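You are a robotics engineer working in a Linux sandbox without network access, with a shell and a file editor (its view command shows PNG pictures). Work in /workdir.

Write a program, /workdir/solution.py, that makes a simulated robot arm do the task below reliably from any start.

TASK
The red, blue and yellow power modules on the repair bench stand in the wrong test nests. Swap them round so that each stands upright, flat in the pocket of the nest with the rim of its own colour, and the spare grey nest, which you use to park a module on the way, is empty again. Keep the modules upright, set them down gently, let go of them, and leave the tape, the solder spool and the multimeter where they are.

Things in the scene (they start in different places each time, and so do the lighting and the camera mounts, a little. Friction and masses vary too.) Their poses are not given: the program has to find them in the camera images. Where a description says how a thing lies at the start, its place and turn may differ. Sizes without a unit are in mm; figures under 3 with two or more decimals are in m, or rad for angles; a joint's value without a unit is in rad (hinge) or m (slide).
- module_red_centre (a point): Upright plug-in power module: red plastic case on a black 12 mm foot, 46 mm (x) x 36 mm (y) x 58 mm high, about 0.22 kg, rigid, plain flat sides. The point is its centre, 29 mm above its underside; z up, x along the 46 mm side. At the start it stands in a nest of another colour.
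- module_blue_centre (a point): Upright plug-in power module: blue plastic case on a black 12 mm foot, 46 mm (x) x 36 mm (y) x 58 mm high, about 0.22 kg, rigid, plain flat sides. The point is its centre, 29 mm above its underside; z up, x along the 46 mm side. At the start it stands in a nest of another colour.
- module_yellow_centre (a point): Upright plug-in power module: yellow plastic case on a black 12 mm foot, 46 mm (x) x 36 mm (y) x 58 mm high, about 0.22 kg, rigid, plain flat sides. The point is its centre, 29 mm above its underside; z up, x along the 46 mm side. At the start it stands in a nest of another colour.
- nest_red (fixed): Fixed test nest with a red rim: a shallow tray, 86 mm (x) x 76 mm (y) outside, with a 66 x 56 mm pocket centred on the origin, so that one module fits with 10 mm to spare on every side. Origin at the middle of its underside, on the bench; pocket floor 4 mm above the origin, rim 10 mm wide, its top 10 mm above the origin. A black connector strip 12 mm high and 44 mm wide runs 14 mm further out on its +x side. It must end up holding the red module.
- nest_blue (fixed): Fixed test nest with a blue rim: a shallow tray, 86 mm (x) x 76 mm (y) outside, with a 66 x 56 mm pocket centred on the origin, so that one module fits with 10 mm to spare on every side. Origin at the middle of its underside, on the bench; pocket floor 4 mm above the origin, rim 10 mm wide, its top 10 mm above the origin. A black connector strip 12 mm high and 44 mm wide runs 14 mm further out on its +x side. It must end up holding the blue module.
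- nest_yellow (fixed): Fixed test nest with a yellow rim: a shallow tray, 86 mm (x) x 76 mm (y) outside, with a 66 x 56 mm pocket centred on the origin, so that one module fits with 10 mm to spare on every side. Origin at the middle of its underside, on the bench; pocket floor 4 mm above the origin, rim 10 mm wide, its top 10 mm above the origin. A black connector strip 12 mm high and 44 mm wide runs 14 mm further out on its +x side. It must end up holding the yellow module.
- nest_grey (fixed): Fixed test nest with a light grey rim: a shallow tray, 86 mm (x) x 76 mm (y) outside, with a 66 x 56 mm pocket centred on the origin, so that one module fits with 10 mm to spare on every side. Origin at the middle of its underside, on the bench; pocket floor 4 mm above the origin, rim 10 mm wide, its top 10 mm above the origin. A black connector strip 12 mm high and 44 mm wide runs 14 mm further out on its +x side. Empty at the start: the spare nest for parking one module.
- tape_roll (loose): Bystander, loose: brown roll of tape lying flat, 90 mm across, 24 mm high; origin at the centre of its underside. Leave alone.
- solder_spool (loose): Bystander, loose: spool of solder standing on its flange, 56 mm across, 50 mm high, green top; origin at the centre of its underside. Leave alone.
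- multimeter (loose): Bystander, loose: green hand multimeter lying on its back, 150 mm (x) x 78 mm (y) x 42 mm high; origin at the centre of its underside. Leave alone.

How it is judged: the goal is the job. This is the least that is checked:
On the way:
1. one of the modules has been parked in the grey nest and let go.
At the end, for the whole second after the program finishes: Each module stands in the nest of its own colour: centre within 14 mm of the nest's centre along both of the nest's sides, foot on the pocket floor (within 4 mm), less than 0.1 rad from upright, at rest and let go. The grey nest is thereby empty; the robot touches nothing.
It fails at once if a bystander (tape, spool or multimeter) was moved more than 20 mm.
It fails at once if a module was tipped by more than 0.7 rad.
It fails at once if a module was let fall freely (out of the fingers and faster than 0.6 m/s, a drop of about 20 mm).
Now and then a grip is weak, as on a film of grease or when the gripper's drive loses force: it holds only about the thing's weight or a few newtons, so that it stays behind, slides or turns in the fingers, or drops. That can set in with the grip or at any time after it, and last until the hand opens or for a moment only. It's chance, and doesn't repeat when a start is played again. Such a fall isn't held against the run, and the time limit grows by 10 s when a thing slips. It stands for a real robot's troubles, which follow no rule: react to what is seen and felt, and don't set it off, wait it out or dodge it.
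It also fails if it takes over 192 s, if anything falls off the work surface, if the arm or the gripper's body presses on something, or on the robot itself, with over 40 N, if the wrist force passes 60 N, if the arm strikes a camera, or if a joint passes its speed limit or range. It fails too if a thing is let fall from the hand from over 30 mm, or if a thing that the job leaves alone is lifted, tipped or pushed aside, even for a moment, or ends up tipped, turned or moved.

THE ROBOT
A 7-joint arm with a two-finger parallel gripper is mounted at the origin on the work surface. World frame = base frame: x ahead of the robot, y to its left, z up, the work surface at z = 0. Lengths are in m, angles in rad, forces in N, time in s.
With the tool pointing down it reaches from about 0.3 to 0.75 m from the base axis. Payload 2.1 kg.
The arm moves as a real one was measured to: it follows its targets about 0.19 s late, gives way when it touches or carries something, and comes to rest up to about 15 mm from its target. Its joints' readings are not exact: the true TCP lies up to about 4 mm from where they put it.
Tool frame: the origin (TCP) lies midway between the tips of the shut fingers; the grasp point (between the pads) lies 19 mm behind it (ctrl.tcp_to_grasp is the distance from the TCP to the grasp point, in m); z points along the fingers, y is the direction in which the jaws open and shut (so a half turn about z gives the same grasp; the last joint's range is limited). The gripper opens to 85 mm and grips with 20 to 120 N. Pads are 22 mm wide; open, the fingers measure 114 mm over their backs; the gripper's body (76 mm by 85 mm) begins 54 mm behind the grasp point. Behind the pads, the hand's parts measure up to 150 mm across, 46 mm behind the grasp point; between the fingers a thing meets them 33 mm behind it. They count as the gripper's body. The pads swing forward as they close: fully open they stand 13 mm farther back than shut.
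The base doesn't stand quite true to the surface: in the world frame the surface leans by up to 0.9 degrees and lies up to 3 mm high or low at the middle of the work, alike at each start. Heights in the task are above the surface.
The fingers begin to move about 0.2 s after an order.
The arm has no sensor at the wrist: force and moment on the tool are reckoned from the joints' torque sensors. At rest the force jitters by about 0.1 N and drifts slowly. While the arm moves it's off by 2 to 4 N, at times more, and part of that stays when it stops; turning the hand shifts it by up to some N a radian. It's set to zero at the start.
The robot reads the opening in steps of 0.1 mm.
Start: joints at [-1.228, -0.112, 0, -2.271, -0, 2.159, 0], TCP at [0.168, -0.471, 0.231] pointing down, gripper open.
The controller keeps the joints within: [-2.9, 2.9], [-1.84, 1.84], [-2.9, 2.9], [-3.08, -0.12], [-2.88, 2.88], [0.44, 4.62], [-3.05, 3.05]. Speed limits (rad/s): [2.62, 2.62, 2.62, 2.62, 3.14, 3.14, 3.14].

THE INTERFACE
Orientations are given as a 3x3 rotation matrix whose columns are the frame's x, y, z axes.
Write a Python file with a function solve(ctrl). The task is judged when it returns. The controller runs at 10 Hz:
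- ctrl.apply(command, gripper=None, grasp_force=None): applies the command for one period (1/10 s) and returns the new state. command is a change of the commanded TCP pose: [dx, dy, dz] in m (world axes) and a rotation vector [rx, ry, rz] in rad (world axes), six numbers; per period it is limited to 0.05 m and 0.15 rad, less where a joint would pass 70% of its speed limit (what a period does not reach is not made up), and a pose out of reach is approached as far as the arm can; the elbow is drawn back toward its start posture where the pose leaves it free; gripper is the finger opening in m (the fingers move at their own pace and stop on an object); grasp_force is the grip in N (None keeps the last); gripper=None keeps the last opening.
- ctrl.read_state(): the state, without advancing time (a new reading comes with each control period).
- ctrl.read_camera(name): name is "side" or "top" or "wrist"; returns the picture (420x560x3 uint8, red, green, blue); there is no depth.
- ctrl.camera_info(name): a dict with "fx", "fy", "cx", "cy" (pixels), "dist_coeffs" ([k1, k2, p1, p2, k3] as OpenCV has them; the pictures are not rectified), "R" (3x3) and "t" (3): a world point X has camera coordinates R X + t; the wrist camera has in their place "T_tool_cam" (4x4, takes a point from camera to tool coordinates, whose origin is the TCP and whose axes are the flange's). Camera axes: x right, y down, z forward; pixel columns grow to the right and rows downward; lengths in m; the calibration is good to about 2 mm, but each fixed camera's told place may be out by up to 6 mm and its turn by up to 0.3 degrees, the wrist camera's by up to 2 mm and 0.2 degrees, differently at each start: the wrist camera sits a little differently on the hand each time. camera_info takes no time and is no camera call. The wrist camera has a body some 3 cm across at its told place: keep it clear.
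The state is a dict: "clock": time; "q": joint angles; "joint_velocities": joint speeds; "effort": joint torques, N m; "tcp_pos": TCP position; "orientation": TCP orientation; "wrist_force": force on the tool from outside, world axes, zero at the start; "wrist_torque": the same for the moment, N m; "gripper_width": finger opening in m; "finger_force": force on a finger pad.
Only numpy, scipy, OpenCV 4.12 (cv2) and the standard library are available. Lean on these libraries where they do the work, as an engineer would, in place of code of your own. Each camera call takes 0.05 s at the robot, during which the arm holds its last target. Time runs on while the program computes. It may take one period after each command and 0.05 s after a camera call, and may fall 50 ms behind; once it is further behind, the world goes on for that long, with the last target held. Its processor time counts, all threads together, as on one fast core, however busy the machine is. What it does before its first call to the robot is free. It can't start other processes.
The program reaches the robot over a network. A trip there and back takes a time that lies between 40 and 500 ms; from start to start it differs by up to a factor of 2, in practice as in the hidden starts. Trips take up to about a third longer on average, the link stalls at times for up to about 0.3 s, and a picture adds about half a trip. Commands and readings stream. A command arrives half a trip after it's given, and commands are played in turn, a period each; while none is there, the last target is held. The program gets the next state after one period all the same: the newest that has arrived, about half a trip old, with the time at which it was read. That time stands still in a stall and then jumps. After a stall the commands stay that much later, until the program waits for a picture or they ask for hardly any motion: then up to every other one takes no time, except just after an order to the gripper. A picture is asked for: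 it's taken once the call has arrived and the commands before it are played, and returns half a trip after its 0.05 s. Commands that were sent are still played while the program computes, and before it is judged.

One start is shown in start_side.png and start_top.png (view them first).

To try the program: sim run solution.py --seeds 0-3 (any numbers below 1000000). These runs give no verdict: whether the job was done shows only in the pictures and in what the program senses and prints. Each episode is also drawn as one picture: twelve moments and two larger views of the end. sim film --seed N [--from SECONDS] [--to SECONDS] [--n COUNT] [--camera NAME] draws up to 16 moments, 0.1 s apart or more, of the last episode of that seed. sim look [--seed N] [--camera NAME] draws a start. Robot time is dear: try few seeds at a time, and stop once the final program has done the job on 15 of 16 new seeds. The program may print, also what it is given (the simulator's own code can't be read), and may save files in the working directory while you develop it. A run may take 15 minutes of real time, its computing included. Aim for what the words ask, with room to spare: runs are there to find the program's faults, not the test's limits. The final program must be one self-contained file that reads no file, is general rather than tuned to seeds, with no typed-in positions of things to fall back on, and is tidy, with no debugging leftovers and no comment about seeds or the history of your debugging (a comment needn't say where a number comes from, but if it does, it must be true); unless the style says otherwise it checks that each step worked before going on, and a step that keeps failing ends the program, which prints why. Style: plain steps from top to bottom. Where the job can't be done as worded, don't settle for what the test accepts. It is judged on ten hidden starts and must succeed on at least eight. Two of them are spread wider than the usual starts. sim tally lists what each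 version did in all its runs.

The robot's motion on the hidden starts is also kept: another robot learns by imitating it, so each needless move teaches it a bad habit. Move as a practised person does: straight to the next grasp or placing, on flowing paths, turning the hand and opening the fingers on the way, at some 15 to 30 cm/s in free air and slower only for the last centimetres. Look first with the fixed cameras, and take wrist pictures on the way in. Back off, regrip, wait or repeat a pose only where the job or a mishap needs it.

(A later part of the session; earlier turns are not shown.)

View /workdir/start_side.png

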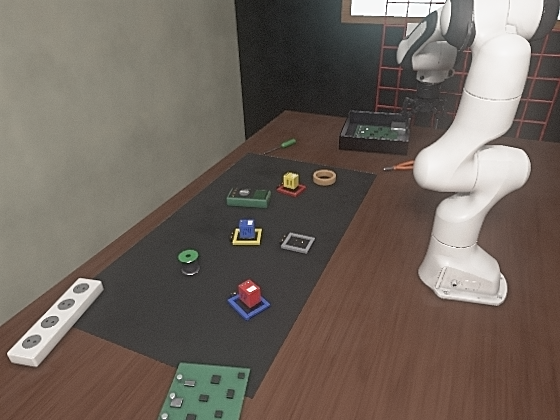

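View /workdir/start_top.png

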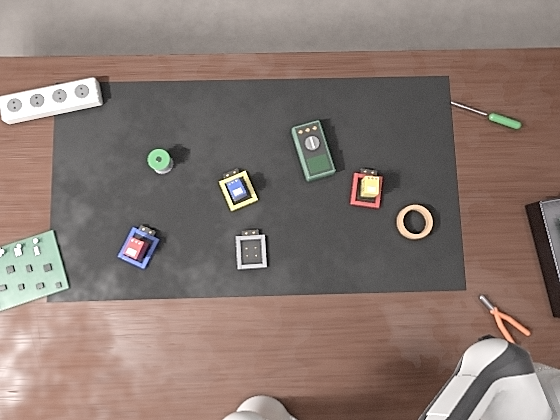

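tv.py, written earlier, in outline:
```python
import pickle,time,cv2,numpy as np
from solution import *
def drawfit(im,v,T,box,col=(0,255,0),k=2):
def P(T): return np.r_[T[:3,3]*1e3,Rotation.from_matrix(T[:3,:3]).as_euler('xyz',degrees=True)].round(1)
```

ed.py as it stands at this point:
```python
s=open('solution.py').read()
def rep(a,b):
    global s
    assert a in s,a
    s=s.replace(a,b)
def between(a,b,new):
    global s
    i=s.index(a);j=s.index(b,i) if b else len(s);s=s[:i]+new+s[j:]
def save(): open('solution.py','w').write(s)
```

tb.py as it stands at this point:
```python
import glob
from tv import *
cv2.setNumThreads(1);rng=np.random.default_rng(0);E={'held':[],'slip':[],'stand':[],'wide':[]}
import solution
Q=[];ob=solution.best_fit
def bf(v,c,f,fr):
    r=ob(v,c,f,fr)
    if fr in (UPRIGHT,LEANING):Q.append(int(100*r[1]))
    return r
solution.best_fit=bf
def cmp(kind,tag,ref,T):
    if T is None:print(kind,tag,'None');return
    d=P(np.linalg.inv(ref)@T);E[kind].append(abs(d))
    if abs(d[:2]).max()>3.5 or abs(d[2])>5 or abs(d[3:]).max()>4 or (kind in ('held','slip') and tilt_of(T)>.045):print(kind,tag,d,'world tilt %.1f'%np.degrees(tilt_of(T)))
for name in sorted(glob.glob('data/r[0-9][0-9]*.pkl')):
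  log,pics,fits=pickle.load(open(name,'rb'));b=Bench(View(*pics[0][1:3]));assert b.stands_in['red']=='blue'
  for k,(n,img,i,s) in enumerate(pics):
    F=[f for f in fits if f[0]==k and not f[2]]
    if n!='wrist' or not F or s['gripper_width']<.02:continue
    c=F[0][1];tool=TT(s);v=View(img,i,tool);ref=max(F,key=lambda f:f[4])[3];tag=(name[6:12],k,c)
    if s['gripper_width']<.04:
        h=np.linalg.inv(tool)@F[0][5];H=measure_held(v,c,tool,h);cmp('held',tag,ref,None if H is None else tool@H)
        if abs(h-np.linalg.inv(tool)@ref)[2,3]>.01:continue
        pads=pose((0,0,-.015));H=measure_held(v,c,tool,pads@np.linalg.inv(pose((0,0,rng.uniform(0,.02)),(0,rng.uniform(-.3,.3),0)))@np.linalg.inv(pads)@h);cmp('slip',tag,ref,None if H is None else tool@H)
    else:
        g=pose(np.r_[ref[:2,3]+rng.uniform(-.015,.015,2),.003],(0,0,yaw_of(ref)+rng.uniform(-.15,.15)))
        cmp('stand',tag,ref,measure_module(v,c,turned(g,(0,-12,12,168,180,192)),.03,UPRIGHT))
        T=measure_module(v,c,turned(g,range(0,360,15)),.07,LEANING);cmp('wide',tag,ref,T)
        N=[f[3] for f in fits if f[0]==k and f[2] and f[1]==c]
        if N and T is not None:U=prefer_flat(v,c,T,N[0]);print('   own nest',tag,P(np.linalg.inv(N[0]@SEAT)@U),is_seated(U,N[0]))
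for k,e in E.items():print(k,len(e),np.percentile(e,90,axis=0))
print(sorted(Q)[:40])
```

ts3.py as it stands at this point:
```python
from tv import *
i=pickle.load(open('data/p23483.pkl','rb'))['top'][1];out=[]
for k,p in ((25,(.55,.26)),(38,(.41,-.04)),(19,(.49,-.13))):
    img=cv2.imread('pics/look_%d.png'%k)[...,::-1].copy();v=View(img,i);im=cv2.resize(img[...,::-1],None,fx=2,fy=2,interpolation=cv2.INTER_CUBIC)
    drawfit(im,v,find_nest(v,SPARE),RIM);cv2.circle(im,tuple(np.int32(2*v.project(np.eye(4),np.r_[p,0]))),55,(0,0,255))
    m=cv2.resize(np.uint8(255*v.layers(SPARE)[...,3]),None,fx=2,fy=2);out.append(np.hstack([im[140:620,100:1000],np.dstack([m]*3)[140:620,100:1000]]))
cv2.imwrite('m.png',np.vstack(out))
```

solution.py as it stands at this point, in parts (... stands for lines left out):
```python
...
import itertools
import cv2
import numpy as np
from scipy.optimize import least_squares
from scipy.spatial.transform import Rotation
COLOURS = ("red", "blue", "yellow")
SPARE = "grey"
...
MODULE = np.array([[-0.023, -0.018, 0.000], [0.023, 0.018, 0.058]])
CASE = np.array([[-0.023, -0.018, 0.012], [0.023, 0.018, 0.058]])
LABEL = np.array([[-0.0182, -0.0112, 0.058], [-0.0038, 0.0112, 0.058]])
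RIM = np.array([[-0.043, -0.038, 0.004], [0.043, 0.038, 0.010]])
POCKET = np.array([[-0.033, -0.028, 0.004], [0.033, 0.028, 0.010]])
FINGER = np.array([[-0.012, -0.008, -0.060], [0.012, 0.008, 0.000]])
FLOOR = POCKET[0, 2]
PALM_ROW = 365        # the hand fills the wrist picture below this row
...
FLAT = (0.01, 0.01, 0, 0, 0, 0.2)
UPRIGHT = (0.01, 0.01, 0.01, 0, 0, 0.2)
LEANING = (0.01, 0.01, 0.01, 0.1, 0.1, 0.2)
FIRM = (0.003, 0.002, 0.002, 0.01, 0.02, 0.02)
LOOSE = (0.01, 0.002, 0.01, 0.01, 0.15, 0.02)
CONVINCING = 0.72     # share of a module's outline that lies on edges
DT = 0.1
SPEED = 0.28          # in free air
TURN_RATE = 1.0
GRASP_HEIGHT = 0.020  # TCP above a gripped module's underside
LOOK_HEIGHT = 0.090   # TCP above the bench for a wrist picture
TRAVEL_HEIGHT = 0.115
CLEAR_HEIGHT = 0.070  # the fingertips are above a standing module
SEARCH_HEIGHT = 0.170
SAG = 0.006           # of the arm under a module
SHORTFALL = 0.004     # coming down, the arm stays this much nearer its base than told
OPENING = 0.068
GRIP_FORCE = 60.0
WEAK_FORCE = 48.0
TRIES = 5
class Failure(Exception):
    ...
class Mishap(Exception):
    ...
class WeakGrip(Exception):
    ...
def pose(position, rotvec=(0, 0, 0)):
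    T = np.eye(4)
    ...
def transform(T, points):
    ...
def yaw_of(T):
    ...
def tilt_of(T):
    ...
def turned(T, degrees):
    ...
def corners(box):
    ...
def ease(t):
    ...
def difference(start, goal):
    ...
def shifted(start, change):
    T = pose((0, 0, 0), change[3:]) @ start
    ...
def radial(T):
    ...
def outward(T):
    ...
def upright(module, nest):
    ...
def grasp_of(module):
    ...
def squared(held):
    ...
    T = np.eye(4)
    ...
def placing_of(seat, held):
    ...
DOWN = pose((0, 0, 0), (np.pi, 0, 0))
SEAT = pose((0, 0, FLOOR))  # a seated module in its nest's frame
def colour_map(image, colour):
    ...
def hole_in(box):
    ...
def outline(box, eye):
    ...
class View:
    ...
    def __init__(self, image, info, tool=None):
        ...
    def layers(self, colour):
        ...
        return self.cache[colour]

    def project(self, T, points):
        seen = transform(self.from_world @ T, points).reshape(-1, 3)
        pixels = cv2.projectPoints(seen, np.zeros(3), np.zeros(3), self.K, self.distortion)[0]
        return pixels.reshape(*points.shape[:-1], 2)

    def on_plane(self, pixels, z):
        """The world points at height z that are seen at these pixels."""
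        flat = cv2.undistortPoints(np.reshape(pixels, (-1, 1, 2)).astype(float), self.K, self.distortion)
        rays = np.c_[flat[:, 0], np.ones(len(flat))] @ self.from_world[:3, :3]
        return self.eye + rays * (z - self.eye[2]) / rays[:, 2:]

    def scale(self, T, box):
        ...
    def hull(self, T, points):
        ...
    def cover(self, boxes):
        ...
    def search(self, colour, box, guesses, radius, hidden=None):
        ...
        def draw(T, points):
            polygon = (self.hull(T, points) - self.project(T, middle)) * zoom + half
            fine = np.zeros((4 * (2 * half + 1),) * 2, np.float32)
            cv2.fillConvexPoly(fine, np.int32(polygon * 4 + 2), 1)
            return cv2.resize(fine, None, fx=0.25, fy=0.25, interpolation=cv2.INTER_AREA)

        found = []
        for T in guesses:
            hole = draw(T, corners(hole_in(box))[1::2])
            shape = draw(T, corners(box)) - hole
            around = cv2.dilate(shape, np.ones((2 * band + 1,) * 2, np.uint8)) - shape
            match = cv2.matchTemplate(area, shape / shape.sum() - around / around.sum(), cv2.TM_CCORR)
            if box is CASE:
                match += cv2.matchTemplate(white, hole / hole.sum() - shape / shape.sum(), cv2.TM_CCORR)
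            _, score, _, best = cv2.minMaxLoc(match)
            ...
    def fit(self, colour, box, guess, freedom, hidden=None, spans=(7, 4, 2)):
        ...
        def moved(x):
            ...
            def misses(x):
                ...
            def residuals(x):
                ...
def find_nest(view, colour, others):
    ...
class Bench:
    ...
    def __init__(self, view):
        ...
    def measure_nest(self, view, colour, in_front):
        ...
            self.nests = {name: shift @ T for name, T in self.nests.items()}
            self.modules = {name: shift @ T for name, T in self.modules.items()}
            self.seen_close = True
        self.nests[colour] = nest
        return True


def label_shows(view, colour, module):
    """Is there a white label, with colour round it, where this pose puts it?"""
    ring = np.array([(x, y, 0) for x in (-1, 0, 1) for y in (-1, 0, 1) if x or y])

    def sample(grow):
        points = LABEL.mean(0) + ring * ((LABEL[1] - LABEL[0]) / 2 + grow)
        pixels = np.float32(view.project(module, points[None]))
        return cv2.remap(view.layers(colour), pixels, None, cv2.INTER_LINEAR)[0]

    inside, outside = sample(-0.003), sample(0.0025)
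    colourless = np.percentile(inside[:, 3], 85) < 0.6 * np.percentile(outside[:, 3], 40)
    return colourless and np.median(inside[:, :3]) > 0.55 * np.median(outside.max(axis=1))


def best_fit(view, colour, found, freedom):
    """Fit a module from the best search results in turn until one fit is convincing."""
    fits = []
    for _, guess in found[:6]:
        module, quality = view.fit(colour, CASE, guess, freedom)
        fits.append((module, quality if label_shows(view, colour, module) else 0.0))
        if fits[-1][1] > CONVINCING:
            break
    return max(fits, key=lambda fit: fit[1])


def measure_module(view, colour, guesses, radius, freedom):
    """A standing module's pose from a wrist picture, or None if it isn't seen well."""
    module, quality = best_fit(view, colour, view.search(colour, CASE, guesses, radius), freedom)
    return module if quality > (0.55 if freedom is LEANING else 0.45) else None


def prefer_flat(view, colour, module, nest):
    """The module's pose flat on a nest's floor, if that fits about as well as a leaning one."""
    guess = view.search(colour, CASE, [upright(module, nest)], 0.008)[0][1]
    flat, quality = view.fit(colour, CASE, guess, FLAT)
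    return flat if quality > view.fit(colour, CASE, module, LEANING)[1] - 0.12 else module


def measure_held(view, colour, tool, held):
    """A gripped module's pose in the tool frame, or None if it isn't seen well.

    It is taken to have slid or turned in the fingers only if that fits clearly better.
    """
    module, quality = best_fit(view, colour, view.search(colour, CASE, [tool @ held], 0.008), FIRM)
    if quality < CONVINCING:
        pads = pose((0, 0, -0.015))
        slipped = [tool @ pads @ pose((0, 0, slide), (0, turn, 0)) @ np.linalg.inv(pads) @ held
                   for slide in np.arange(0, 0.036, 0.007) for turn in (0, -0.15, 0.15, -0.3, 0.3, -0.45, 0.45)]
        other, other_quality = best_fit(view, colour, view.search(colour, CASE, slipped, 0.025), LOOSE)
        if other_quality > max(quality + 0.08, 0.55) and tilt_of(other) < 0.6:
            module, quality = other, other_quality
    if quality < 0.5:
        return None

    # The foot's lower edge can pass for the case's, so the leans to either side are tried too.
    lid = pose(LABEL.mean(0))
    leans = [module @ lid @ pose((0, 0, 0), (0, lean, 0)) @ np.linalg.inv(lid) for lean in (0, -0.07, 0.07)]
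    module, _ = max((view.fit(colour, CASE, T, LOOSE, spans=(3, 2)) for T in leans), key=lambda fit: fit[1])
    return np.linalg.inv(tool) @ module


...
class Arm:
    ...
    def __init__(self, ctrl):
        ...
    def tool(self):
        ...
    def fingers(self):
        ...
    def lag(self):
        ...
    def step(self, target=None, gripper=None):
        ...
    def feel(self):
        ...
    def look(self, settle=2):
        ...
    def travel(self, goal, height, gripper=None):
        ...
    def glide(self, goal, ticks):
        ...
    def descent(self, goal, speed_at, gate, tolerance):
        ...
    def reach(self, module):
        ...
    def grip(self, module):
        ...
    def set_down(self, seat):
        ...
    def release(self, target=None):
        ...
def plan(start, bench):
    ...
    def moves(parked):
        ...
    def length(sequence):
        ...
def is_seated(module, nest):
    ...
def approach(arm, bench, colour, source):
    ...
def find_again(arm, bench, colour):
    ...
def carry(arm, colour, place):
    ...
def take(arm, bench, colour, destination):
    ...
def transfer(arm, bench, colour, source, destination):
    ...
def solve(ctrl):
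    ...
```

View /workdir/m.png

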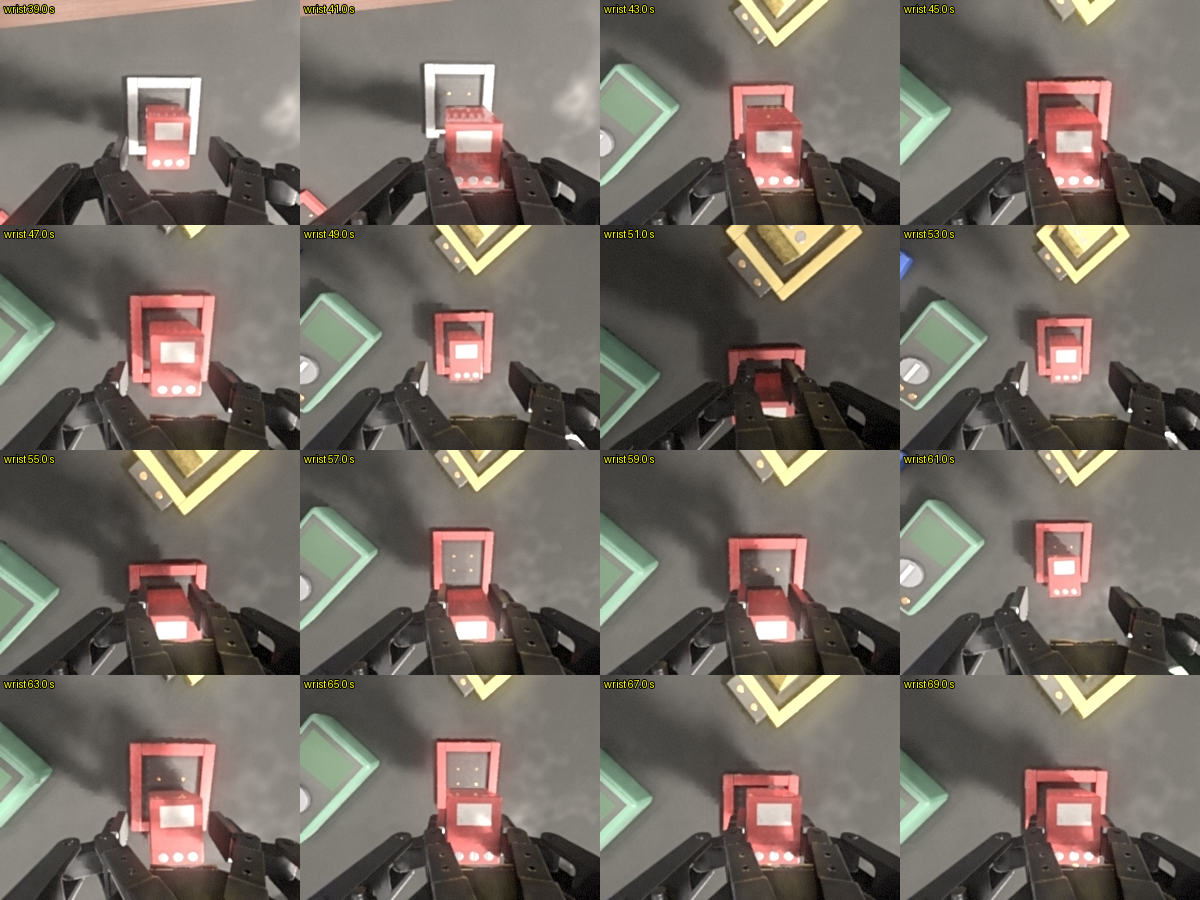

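```bash
cd /workdir; cat solution.py tail.py > dev.py; sim run dev.py --seeds 2003 | tee o.txt; n=$(grep -o 'r[0-9]*.pkl' o.txt | tr -dc 0-9); python3 - <<E
from tv import *
log,pics,fits=pickle.load(open('data/r$n.pkl','rb'));out=[]
for f in fits:
    if f[0]>=8:
        p=pics[f[0]];v=View(p[1],p[2],TT(p[3]));print(f[0],f[2],P(f[5]),P(f[3]),round(f[4],2),label_shows(v,f[1],f[3]))
        if f[0] in (9,10) and len(out)<10:
            im=cv2.resize(p[1][...,::-1],None,fx=3,fy=3,interpolation=cv2.INTER_CUBIC);drawfit(im,v,f[3],RIM if f[2] else CASE,k=3);out.append(im[300:900,680:1080])
while len(out)<10:out.append(out[0]*0)
cv2.imwrite('m.png',np.vstack([np.hstack(out[:5]),np.hstack(out[5:])]))
E
```

View /workdir/m.png

```text
seed 2003: ran (74.67 s, 1.56 s of it while the program computed)
  peaks (forces smoothed over 0.04 s; joint_speed as a share of its limit): {'wrist_N': 10.05, 'joint_speed': 0.37}
  printed:
      grasp 4.7+0.8 lag 5 [ -4.5  -0.  -20.4  -0.   -0.6   0. ] F 61
    red module stands in the grey nest, 3 mm from its centre
      grasp 16.8+0.8 lag 5 [  0.6  -0.  -20.4  -0.   -0.4   0. ] F 60
    blue module stands in the blue nest, 2 mm from its centre
      grasp 28.1+0.9 lag 5 [ -0.   -0.  -21.3  -0.   -0.3   0. ] F 61
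    yellow module stands in the yellow nest, 0 mm from its centre
      grasp 38.8+0.8 lag 5 [ -3.2  -0.  -20.5  -0.   -0.7   0. ] F 61
    red module: the fingers didn't close on it
      grasp 54.2+0.9 lag 5 [  2.6  -0.  -20.1   0.    0.8 180. ] F 61
      grasp 62.7+0.9 lag 5 [ -0.3  -0.  -20.1  -0.   -5.7   0. ] F 60
    red module stands in the red nest, 5 mm from its centre
      t=71.7 q 0rN92 0rN62 0bN88 0bN56 0yN100 0yN38 0gN100 0gN49 1rM80 1bN96 2rM86 2rM87 2rM87 2rM87 2gN97 3bM87 3yN97 4bM86 4bM89 4bM92 4bM74 4bN99 5yM83 5rN96 6yM76 6yM75 6yM84 6yM68 6yN92 7rM91 7gN94 8rM62 8rM62 8rM79 8rM81 8rM80 8rM62 8rN99 9rM73 9rN68 9rM34 9rM72 10rM73 10rN77 10rM48 10rM74 11rM34 11rM59 11rM54 11rM51 11rM41 11rM57 11rM33 11rN100 12rM79 12rN100 12rM57 12rM94 13rM80 13rM80 13rM83 13rM70 13rN98 14rM55 14rM32 14rM61 14rM20 14rM29 14rM81 14rN98 14rM65 14rM82
       /workdir/data/r315447.pkl
seed 2003 drawn, picture: /workdir/pics/film_47_2003.png
1 run
8 False [577.4  26.9  70.9  -0.6   0.2  29.9] [576.9  26.6  70.9  -0.7   0.7  30. ] 0.62 True
8 False [572.8  27.3  57.9  -0.6   8.8  29.8] [574.5  25.4  71.1  -0.5   3.   29.9] 0.62 True
8 False [579.1  30.2  63.9  -0.6   0.2  29.9] [577.1  26.9  70.6  -0.7   0.5  30.3] 0.79 True
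8 False [577.1  26.9  70.6  -0.7   0.5  30.3] [577.2  26.7  70.7  -0.9   0.5  30.4] 0.81 True
8 False [580.6  28.9  71.5  -0.7  -3.5  30.4] [577.9  27.1  70.9  -0.8  -0.3  30.2] 0.8 True
8 False [573.6  24.8  70.   -0.7   4.5  30.3] [574.6  25.2  71.3  -0.8   3.   30. ] 0.62 True
8 True [584.2  31.8  -4.1   0.    0.   30.5] [585.4  32.9  -1.4   0.    0.   30.8] 0.99 False
9 False [ 563.3   18.4    2.6    0.     0.  -149. ] [ 564.4   18.9   12.     0.3    1.1 -149.9] 0.73 True
9 True [571.2  27.2  -1.4   0.    0.   30.8] [577.1  29.2  -4.7   0.    0.   30.3] 0.68 False
9 False [ 564.9   20.7   -0.7    0.     0.  -149.9] [ 564.2   19.5   -0.7    0.     0.  -149.2] 0.34 True
9 False [ 564.4   18.9   12.     0.3    1.1 -149.9] [ 564.3   19.3   12.4   -0.2    1.2 -149.7] 0.72 True
10 False [ 568.9   21.6   -0.7    0.     0.  -149.9] [ 563.7   21.3   12.5   -2.2    0.2 -149.3] 0.73 True
10 True [582.7  32.5  -4.7   0.    0.   30.3] [584.5  32.7  -2.2   0.    0.   30.5] 0.77 False
10 False [ 568.3   21.1    1.8    0.     0.  -149.3] [ 566.7   20.1    1.8    0.     0.  -148.7] 0.48 True
10 False [ 563.7   21.3   12.5   -2.2    0.2 -149.3] [ 563.4   21.6   13.    -2.7    0.2 -149.3] 0.74 True
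11 False [ 586.5   31.7   70.9    0.     1.2 -149.5] [ 586.3   32.6   70.4    0.2    1.1 -149.5] 0.34 False
11 False [ 613.6   52.9   36.8    0.     9.8 -149.5] [ 611.4   48.4   54.2    0.    16.6 -148.8] 0.59 False
11 False [ 621.    57.3   38.4    0.    18.4 -149.5] [ 618.2   55.4   44.2    0.2   21.  -149. ] 0.54 True
11 False [ 629.8   62.7   40.7    0.    27.  -149.5] [ 624.3   59.    46.9    0.2   28.4 -148.9] 0.51 True
11 False [ 617.7   54.4   45.4    0.    18.4 -149.5] [ 613.2   49.3   55.5    0.    18.9 -149. ] 0.41 False
11 False [ 609.    49.1   43.8    0.     9.8 -149.5] [ 611.2   48.2   54.8    0.    16.6 -148.9] 0.57 False
11 False [ 606.1   48.4   36.     0.     1.2 -149.5] [ 602.1   47.8   34.8    0.2   -1.4 -149. ] 0.33 True
11 True [583.4  32.   -2.2   0.    0.   30.5] [583.9  32.8  -2.4   0.    0.   30.7] 1.0 False
12 False [599.5  38.    1.6   0.    0.   30.5] [602.9  39.1   6.   -1.1  -5.6  32.7] 0.79 True
12 True [583.4  31.   -2.4   0.    0.   30.7] [583.9  31.5  -2.2   0.    0.   30.5] 1.0 False
12 False [597.8  37.4   1.8   0.    0.   32.7] [598.2  37.6   1.8   0.    0.   33.2] 0.57 True
12 False [602.9  39.1   6.   -1.1  -5.6  32.7] [607.1  41.6   4.4  -1.4  -9.8  32.6] 0.94 True
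13 False [594.5  33.4  66.7   0.   -5.8  31.1] [597.2  35.2  64.   -0.1  -8.3  30.7] 0.8 True
13 False [597.2  35.2  64.   -0.1  -8.3  30.7] [597.6  35.4  63.5  -0.2  -8.6  30.7] 0.8 True
13 False [600.5  37.2  65.5  -0.1 -12.3  30.7] [599.   36.3  63.6  -0.2 -10.1  30.6] 0.83 True
13 False [593.8  33.2  62.8  -0.1  -4.3  30.7] [596.3  34.6  63.7  -0.1  -7.2  30.7] 0.7 True
13 True [580.   30.5  -2.2   0.    0.   30.5] [580.6  32.1  -3.6   0.    0.   30.5] 0.98 True
14 False [ 561.3   18.9    0.4    0.     0.  -149.5] [ 561.1   19.3   -3.     0.2   -2.9 -150.3] 0.55 True
14 False [ 559.5   22.1    0.4    0.     0.  -164.5] [ 558.4   20.6    5.3   -0.5   -1.5 -158.9] 0.32 True
14 False [ 562.6   16.8    0.4    0.     0.  -134.5] [ 562.    18.9    4.     0.3    0.3 -148.2] 0.61 True
14 False [ 559.3   24.9    0.4    0.     0.  -179.5] [ 557.4   23.4    0.6    1.4   -1.9 -176.7] 0.2 True
14 False [ 565.5   14.3    0.4    0.     0.  -119.5] [ 565.5   16.8    2.5    1.5    3.  -133.8] 0.29 True
14 False [581.9  31.4   0.4   0.    0.   30.5] [579.7  29.9   5.4  -0.2   0.7  31.4] 0.81 True
14 True [585.1  31.9  -3.6   0.    0.   30.5] [584.9  31.7  -2.4   0.    0.   30.5] 0.98 True
14 False [580.8  30.6   1.6   0.    0.   31.4] [581.   30.9   1.6   0.    0.   30.8] 0.65 True
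14 False [579.7  29.9   5.4  -0.2   0.7  31.4] [579.7  29.9   5.5  -0.2   0.7  31.4] 0.82 True
```

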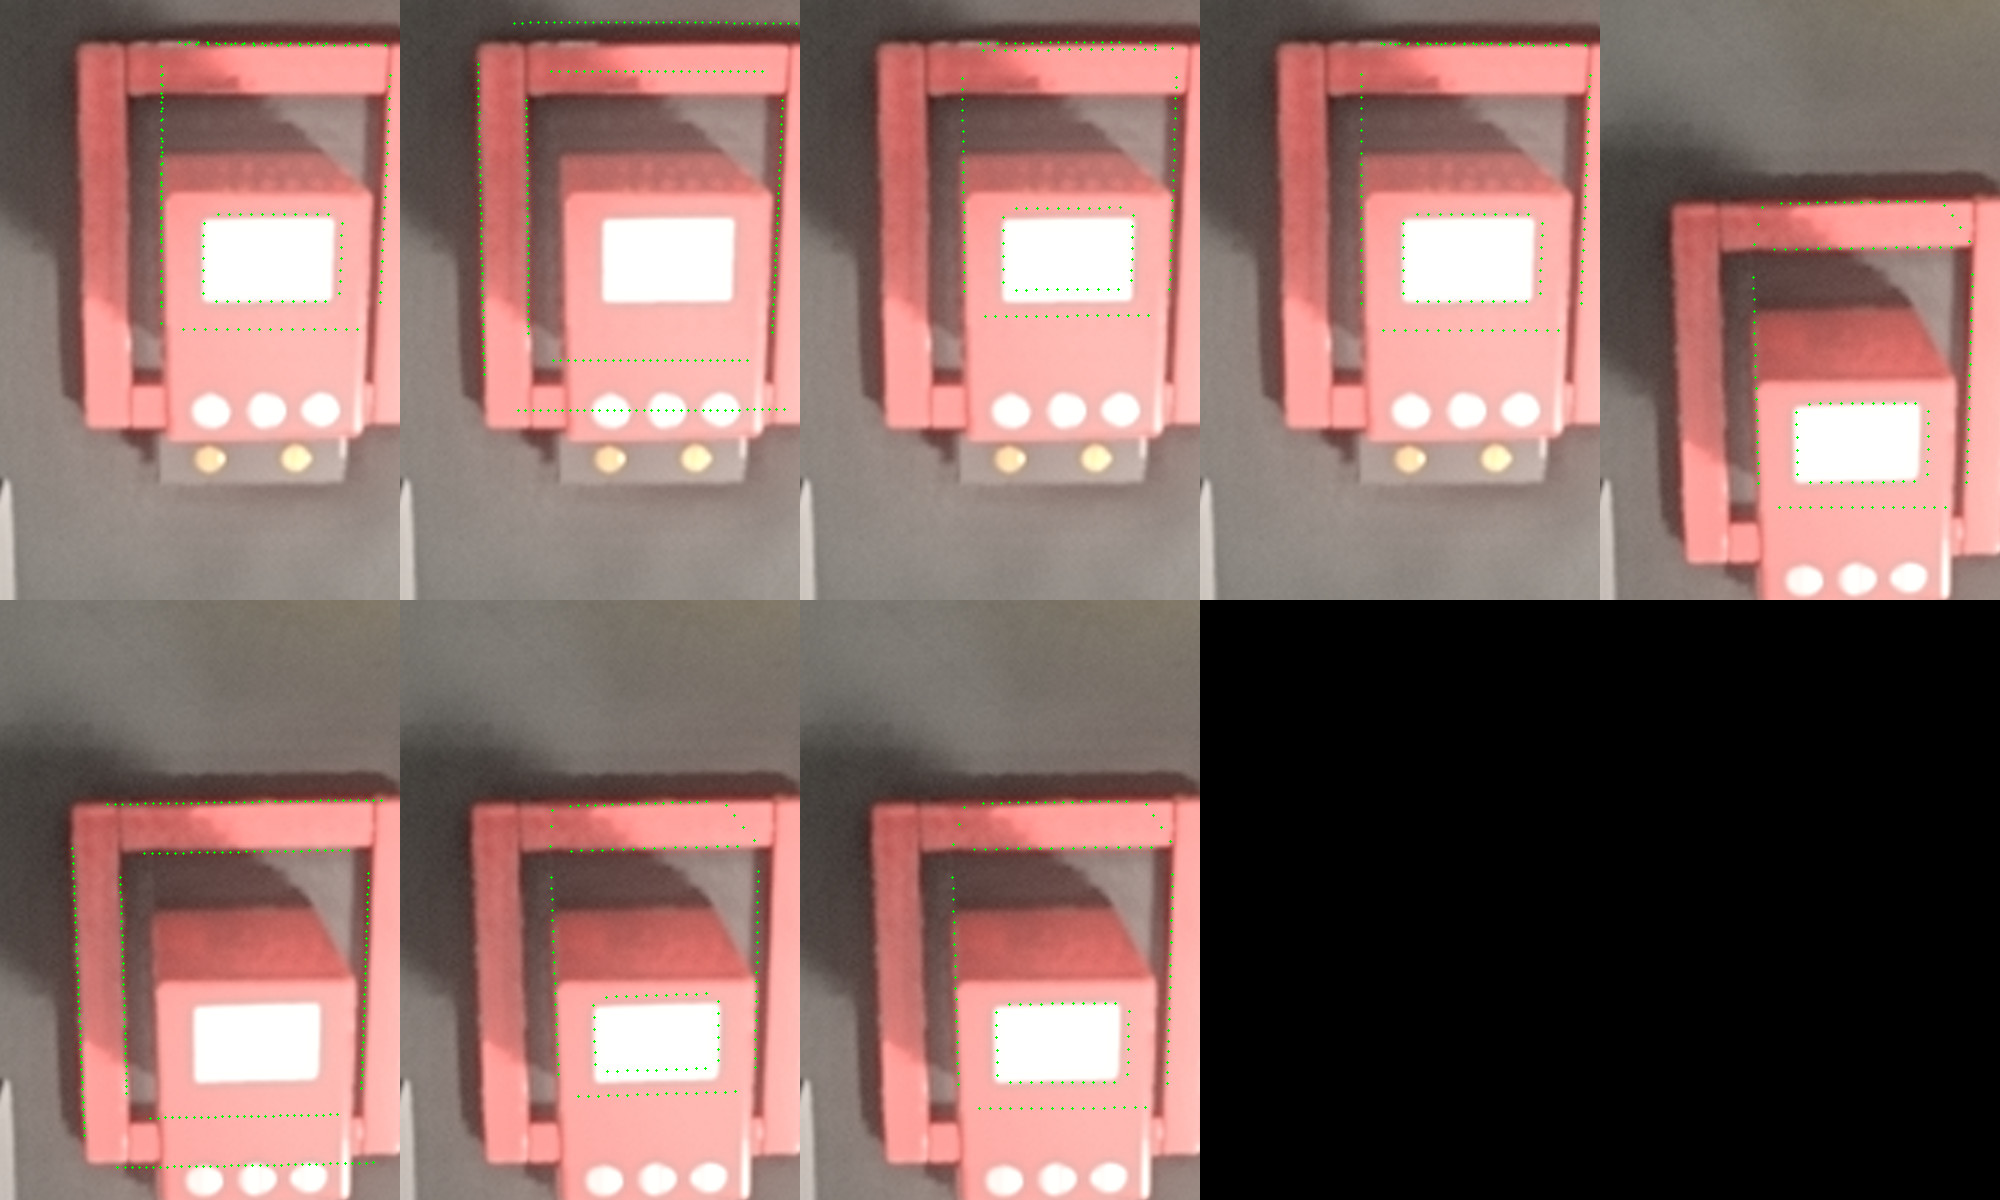

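```bash
cd /workdir; python3 - <<'E'
from ed import *
rep('''                match += cv2.matchTemplate(white, hole / hole.sum() - shape / shape.sum(), cv2.TM_CCORR)
''','''                frame = cv2.dilate(hole, np.ones((band | 1,) * 2, np.uint8)) - hole
                match += cv2.matchTemplate(white, hole / hole.sum() - frame / frame.sum(), cv2.TM_CCORR)
''')
between("def label_shows(","def best_fit",'''def lid_shows(view, colour, module):
    """Is there a coloured lid with a white label where this pose puts them?"""
    def sample(points):
        pixels = np.float32(view.project(module, np.array([points])))
        return cv2.remap(view.layers(colour), pixels, None, cv2.INTER_LINEAR)[0]

    ring = np.array([(x, y, 0) for x in (-1, 0, 1) for y in (-1, 0, 1) if x or y])
    label, frame = (sample(LABEL.mean(0) + ring * ((LABEL[1] - LABEL[0]) / 2 + grow)) for grow in (-0.003, 0.0025))
    rest = sample([(x, y, CASE[1, 2]) for x in (0.008, 0.012) for y in (-0.008, 0, 0.008)])
    colour_level = 0.6 * np.percentile(frame[:, 3], 40)
    bright = np.median(label[:, :3]) > 0.55 * np.median(frame.max(axis=1))
    return bright and np.percentile(label[:, 3], 85) < colour_level < np.percentile(rest[:, 3], 30)


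''')
rep("label_shows(view","lid_shows(view")
between("def measure_module(","    return module if",'''def measure_module(view, colour, guesses, radius, freedom):
    """A standing module's pose from a wrist picture, or None. The first guess is tried first."""
    found = view.search(colour, CASE, guesses[:1], 0.02) + view.search(colour, CASE, guesses, radius)
    module, quality = best_fit(view, colour, found, freedom)
''')
save()
t=open('tb.py').read()
t=t.replace("        N=[f[3]","        cmp('flip',tag,T if T is not None else ref,measure_module(v,c,turned(g,range(180,540,15)),.07,LEANING))\n        N=[f[3]").replace("'wide':[]","'wide':[],'flip':[]").replace("yaw_of(ref)+","yaw_of(outward(ref))+")
open('tb.py','w').write(t)
E
OPENBLAS_NUM_THREADS=1 python3 tb.py | grep -v "580931.*None\|404359.*None"; python3 - <<'E'
from tv import *
i=pickle.load(open('data/p23483.pkl','rb'))['top'][1];R=[];S=[]
for k in range(5,57):
    v=View(cv2.imread('pics/look_%d.png'%k)[...,::-1].copy(),i);b=Bench(v);assert b.stands_in['red']=='blue'
    R+=[P(np.linalg.inv(b.nests[n])@b.modules[c]) for c,n in b.stands_in.items()];S+=[v.search(c,CASE,[m],.004)[0][0] for c,m in b.modules.items()]
print(np.abs(R).max(0),min(S))
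E
```

```text
   own nest ('116666', 9, 'red') [-0.2 -1.3  0.   0.   0.  -1.4] True
held ('199218', 4, 'yellow') [-0.8 -0.1 -0.5 -0.2  1.1  0.1] world tilt 3.6
slip ('199218', 4, 'yellow') [ 0.1  0.2 -1.  -0.1  0.5  0.1] world tilt 3.1
   own nest ('199218', 9, 'blue') [ 3.4  2.2 -0.   0.   0.   0.7] True
held ('234839', 2, 'yellow') [ 0.2  0.1 -1.4 -0.3  0.5 -0. ] world tilt 3.4
slip ('234839', 2, 'yellow') [ 0.2  0.1 -1.3 -0.4  0.5 -0. ] world tilt 3.3
   own nest ('235334', 9, 'red') [3.5 2.  0.  0.  0.  2.2] True
   own nest ('270784', 9, 'yellow') [ 3.4 -1.1 -3.1 -1.7 -0.5  0.4] True
stand ('315447', 9, 'red') [ -23.    -0.7   -9.5    0.3    1.1 -179.8] world tilt 0.0
wide ('315447', 9, 'red') [ -22.2   -0.5  -11.3   -0.2    2.2 -178.9] world tilt 1.2
   own nest ('315447', 9, 'red') [ 7.8 -1.8  0.   0.   0.  -0.2] True
wide ('315447', 10, 'red') [-25.2   4.8 -12.7  -4.    1.5 179.7] world tilt 1.8
flip ('315447', 10, 'red') [ -25.5    1.7   12.    -1.8    1.4 -179.9] world tilt 0.6
   own nest ('315447', 10, 'red') [ 2.1 -2.   0.   0.   0.  -1.1] True
held ('315447', 11, 'red') None
stand ('315447', 12, 'red') [-11.6   1.1  11.    1.5   9.8   0.7] world tilt 0.0
wide ('315447', 12, 'red') [-13.1  -1.   12.1  -0.7  11.2  -1.1] world tilt 2.4
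   own nest ('315447', 12, 'red') [10.2 -4.3 12.4 -2.   1.4  0.8] False
held ('315447', 13, 'red') [-1.7 -0.1  0.3 -0.   1.6  0. ] world tilt 8.6
slip ('315447', 13, 'red') [ 0.   0.3 -0.1  0.3  0.   0. ] world tilt 10.1
   own nest ('315447', 14, 'red') [-5.4  1.   3.8 -0.1  0.7  0.6] True
held ('350848', 2, 'yellow') [-1.4 -0.1 -0.4 -0.1  1.5  0. ] world tilt 3.1
slip ('350848', 2, 'yellow') [-1.4  0.  -0.3 -0.   1.5  0.1] world tilt 3.1
wide ('350848', 5, 'blue') [-0.1 -5.   0.8 -4.7 -0.3 -1.6] world tilt 4.8
held ('350848', 6, 'blue') None
slip ('350848', 6, 'blue') None
held ('360043', 6, 'blue') None
slip ('360043', 6, 'blue') None
held ('377761', 3, 'blue') None
slip ('377761', 3, 'blue') None
held ('377761', 7, 'red') [ 3.9 -0.2 -0.8 -0.8 -2.9 -0. ] world tilt 1.5
slip ('377761', 7, 'red') [ 3.7  0.4 -0.5 -0.1 -2.9  0.6] world tilt 0.8
held ('426735', 4, 'red') [ 3.7 -0.4 -0.3 -0.4 -3.  -0. ] world tilt 0.9
slip ('426735', 4, 'red') [ 3.7 -0.2 -0.4 -0.2 -2.9  0.1] world tilt 0.7
   own nest ('426735', 9, 'yellow') [ 1.3 -1.4  0.   0.   0.  -1.1] True
held ('466206', 2, 'red') None
slip ('466206', 2, 'red') None
stand ('466206', 9, 'red') [ -11.3   -2.2    0.6    2.4    4.9 -179.1] world tilt 0.0
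wide ('466206', 9, 'red') [ -10.8   -0.9    0.1    1.     5.7 -179.4] world tilt 1.6
   own nest ('466206', 9, 'red') [ 1.6 -0.8  0.   0.   0.   1.2] True
held ('466206', 10, 'red') [ 33.9   0.   35.2   0.1 -43.2  -0.5] world tilt 4.2
slip ('466206', 10, 'red') None
stand ('466206', 11, 'red') None
wide ('466206', 11, 'red') None
flip ('466206', 11, 'red') None
stand ('466206', 12, 'red') None
wide ('466206', 12, 'red') None
flip ('466206', 12, 'red') None
held ('471921', 8, 'red') [ 0.9 -0.1 -0.1 -0.1 -0.9 -0.1] world tilt 7.0
slip ('471921', 8, 'red') [ 1.  -0.2 -0.1 -0.2 -0.9 -0.1] world tilt 7.0
   own nest ('471921', 9, 'red') [ 3.5 -0.1  0.   0.   0.   0.4] True
held ('483549', 7, 'yellow') [-0.1 -0.7  0.5 -0.7 -0.1 -0.2] world tilt 4.3
slip ('483549', 7, 'yellow') [-0.  -0.2  0.1 -0.2 -0.  -0.1] world tilt 4.3
   own nest ('483549', 11, 'red') [ 1.8 -0.3 -0.   0.   0.   0.5] True
held ('564506', 4, 'red') [-0.9 -0.5  0.5 -0.3  0.7  0. ] world tilt 3.1
slip ('656626', 10, 'yellow') [-4.6 -0.1  0.5 -0.1  4.   0.3] world tilt 3.8
   own nest ('656626', 11, 'yellow') [ 1.9 -0.3  0.   0.   0.   0.2] True
   own nest ('695672', 13, 'yellow') [ 5.9 -1.4 -2.9 -1.8 -0.3  0.7] True
held 65 [1.62 0.4  0.92 0.3  1.5  0.3 ]
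slip 63 [1.4  0.4  1.08 0.3  1.38 0.38]
stand 92 [0.5  1.5  1.19 1.68 0.79 0.3 ]
wide 92 [1.68 1.9  1.3  1.9  1.5  0.6 ]
flip 92 [0.   0.09 0.1  0.1  0.   0.1 ]
[0, 0, 0, 0, 0, 0, 0, 0, 0, 0, 0, 0, 0, 0, 0, 0, 0, 0, 0, 0, 0, 0, 0, 16, 34, 40, 40, 44, 53, 53, 64, 64, 65, 67, 69, 69, 70, 70, 70, 70]
[ 6.5  9.4  4.   0.   0.  10. ] 0.5127235054969788
```

```bash
cd /workdir; python3 - <<'E'
from ed import *
between("def lid_shows(","def prefer_flat",'''def label_shows(view, colour, module):
    """Is there a white label, with colour round it, where this pose puts it?"""
    ring = np.array([(x, y, 0) for x in (-1, 0, 1) for y in (-1, 0, 1) if x or y])
    half = (LABEL[1] - LABEL[0]) / 2
    label, frame = (view.sample(colour, module, LABEL.mean(0) + ring * (half + grow)) for grow in (-0.003, 0.0025))
    colourless = np.percentile(label[:, 3], 85) < 0.6 * np.percentile(frame[:, 3], 40)
    return colourless and np.median(label[:, :3]) > 0.55 * np.median(frame.max(axis=1))


def lid_is_whole(view, colour, module):
    """Does the colour go on over the lid? Not if a rim was mistaken for the lid's far edge."""
    near, far = (view.sample(colour, module, [(x, y, CASE[1, 2]) for y in (-0.008, 0, 0.008)]) for x in (0, 0.011))
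    return np.median(far[:, 3]) > 0.7 * np.median(near[:, 3])


def best_fit(view, colour, found, freedom):
    """Fit a module from the best search results in turn until one fit is convincing."""
    fits = []
    for _, guess in found[:6]:
        module, quality = view.fit(colour, CASE, guess, freedom)
        fits.append((module, quality if label_shows(view, colour, module) else 0.0))
        if fits[-1][1] > CONVINCING:
            break
    return max(fits, key=lambda fit: fit[1])


def best_lean(view, colour, module, freedom, leans):
    """The lid shows well but says little of the lean, so fit from several leans about it."""
    lid = pose(LABEL.mean(0))
    guesses = [module] + [module @ lid @ pose((0, 0, 0), lean) @ np.linalg.inv(lid) for lean in leans]
    return max((view.fit(colour, CASE, T, freedom, spans=(3, 2)) for T in guesses), key=lambda fit: fit[1])


def measure_module(view, colour, guesses, radius, freedom):
    """A standing module's pose from a wrist picture, or None. The first guess is the likeliest."""
    others = [item for item in view.search(colour, CASE, guesses, radius) if lid_is_whole(view, colour, item[1])]
    module, quality = best_fit(view, colour, view.search(colour, CASE, guesses[:1], 0.025) + others, freedom)
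    return module if quality > (0.55 if freedom is LEANING else 0.45) else None


''')
between("def prefer_flat(","def measure_held",'''def flat_or_leaning(view, colour, module, nest):
    """A module's pose in a nest: flat on the floor, unless leaning on the rim fits clearly better."""
    leans = [(0.17, 0, 0), (-0.17, 0, 0), (0, 0.17, 0), (0, -0.17, 0)]
    leaning, leaning_quality = best_lean(view, colour, module, LEANING, leans)
    flat, flat_quality = best_fit(view, colour, view.search(colour, CASE, [upright(module, nest)], 0.008), FLAT)
    return flat if flat_quality > leaning_quality - 0.12 else leaning


''')
between("\n    # The foot's lower","    return np.linalg.inv(tool) @ module\n",'''    module, _ = best_lean(view, colour, module, LOOSE, [(0, 0.07, 0), (0, -0.07, 0)])
''')
rep("prefer_flat(","flat_or_leaning(")
rep("    def on_plane(",'''    def sample(self, colour, T, points):
        """The layers' values where these points are seen."""
        pixels = np.float32(self.project(T, np.array([points])))
        return cv2.remap(self.layers(colour), pixels, None, cv2.INTER_LINEAR)[0]

    def on_plane(''')
save()
E
sed -i 's/prefer_flat/flat_or_leaning/' tb.py; OPENBLAS_NUM_THREADS=1 python3 tb.py | grep -v "580931.*None\|404359.*None\|tilt 3\.[0-9]"
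```

```text
   own nest ('116666', 9, 'red') [-0.2 -1.3  0.   0.   0.  -1.4] True
   own nest ('199218', 9, 'blue') [ 3.4  2.2 -0.   0.   0.   0.7] True
held ('234839', 2, 'yellow') [-0.6  0.2 -1.4 -0.3  1.2  0.1] world tilt 4.0
flip ('234839', 7, 'yellow') [ -18.5  -13.6    8.8   12.8    5.9 -178.5] world tilt 14.3
   own nest ('235334', 9, 'red') [3.5 2.  0.  0.  0.  2.2] True
   own nest ('270784', 9, 'yellow') [ 3.4 -1.1 -3.1 -1.7 -0.5  0.5] True
stand ('315447', 9, 'red') [ -23.    -0.7   -9.5    0.3    1.1 -179.8] world tilt 0.0
wide ('315447', 9, 'red') [-22.3  -0.6 -12.4   0.1   2.4 179.9] world tilt 1.4
flip ('315447', 9, 'red') [ -22.8   -0.1   11.5   -0.4    2.4 -179.7] world tilt 1.1
   own nest ('315447', 9, 'red') [ 7.8 -1.8 -0.   0.   0.  -0.2] True
wide ('315447', 10, 'red') [-25.2   4.7 -12.6  -3.9   1.5 179.6] world tilt 1.7
flip ('315447', 10, 'red') [ -25.5    1.7   11.9   -1.8    1.4 -179.8] world tilt 0.6
   own nest ('315447', 10, 'red') [ 2.1 -2.   0.   0.   0.  -1.1] True
held ('315447', 11, 'red') None
stand ('315447', 12, 'red') [-11.6   1.1  11.    1.5   9.8   0.7] world tilt 0.0
wide ('315447', 12, 'red') [-13.1  -1.   12.1  -0.7  11.2  -1.1] world tilt 2.4
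   own nest ('315447', 12, 'red') [25.1 -3.1  2.8 -1.4 -9.9  2.1] False
held ('315447', 13, 'red') [-1.7 -0.1  0.3 -0.   1.6  0. ] world tilt 8.6
slip ('315447', 13, 'red') [ 0.   0.3 -0.1  0.3  0.   0. ] world tilt 10.1
   own nest ('315447', 14, 'red') [-5.4 -0.4  4.  -1.4  0.6  0.3] True
wide ('350848', 5, 'blue') [-0.1 -5.   0.8 -4.7 -0.3 -1.6] world tilt 4.8
held ('377761', 7, 'red') [ 3.9 -0.2 -0.8 -0.8 -2.9 -0. ] world tilt 1.5
slip ('377761', 7, 'red') [ 3.7  0.4 -0.5 -0.1 -2.9  0.6] world tilt 0.8
held ('426735', 4, 'red') [ 3.7 -0.4 -0.3 -0.4 -3.  -0. ] world tilt 0.9
slip ('426735', 4, 'red') [ 3.7 -0.2 -0.4 -0.2 -2.9  0.1] world tilt 0.7
   own nest ('426735', 9, 'yellow') [ 1.3 -1.4  0.   0.   0.  -1.1] True
stand ('466206', 9, 'red') [ -11.3   -2.2    0.6    2.4    4.9 -179.1] world tilt 0.0
wide ('466206', 9, 'red') [ -10.8   -0.9    0.1    1.     5.7 -179.4] world tilt 1.6
   own nest ('466206', 9, 'red') [ 1.6 -0.8  0.   0.   0.   1.2] True
held ('466206', 10, 'red') [ 33.9   0.   35.2   0.1 -43.2  -0.5] world tilt 4.2
slip ('466206', 10, 'red') None
stand ('466206', 11, 'red') None
wide ('466206', 11, 'red') None
flip ('466206', 11, 'red') None
stand ('466206', 12, 'red') None
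wide ('466206', 12, 'red') None
flip ('466206', 12, 'red') None
held ('471921', 8, 'red') [-0.2 -0.1 -0.  -0.1  0.2 -0.1] world tilt 5.8
slip ('471921', 8, 'red') [ 1.  -0.2 -0.1 -0.2 -0.9 -0.1] world tilt 7.0
   own nest ('471921', 9, 'red') [ 3.5 -0.1  0.   0.   0.   0.4] True
held ('483549', 7, 'yellow') [-0.1 -0.7  0.5 -0.7 -0.1 -0.2] world tilt 4.3
slip ('483549', 7, 'yellow') [-0.  -0.2  0.1 -0.2 -0.  -0.1] world tilt 4.3
   own nest ('483549', 11, 'red') [ 1.8 -0.3 -0.   0.   0.   0.5] True
   own nest ('656626', 11, 'yellow') [ 1.9 -0.3  0.   0.   0.   0.2] True
   own nest ('695672', 13, 'yellow') [ 6.  -3.2 -3.2 -3.7 -0.2  0.6] True
held 69 [1.54 0.4  0.8  0.3  1.5  0.32]
slip 67 [1.4  0.4  1.04 0.3  1.34 0.34]
stand 92 [0.5  1.5  1.19 1.68 0.79 0.3 ]
wide 92 [1.68 1.9  1.3  1.9  1.5  0.6 ]
flip 92 [0.  0.1 0.1 0.1 0.  0.1]
[0, 0, 0, 0, 0, 0, 0, 0, 0, 0, 0, 0, 0, 0, 0, 0, 0, 0, 0, 0, 0, 0, 0, 16, 34, 44, 51, 51, 53, 53, 64, 64, 65, 67, 69, 69, 70, 70, 70, 70]
```

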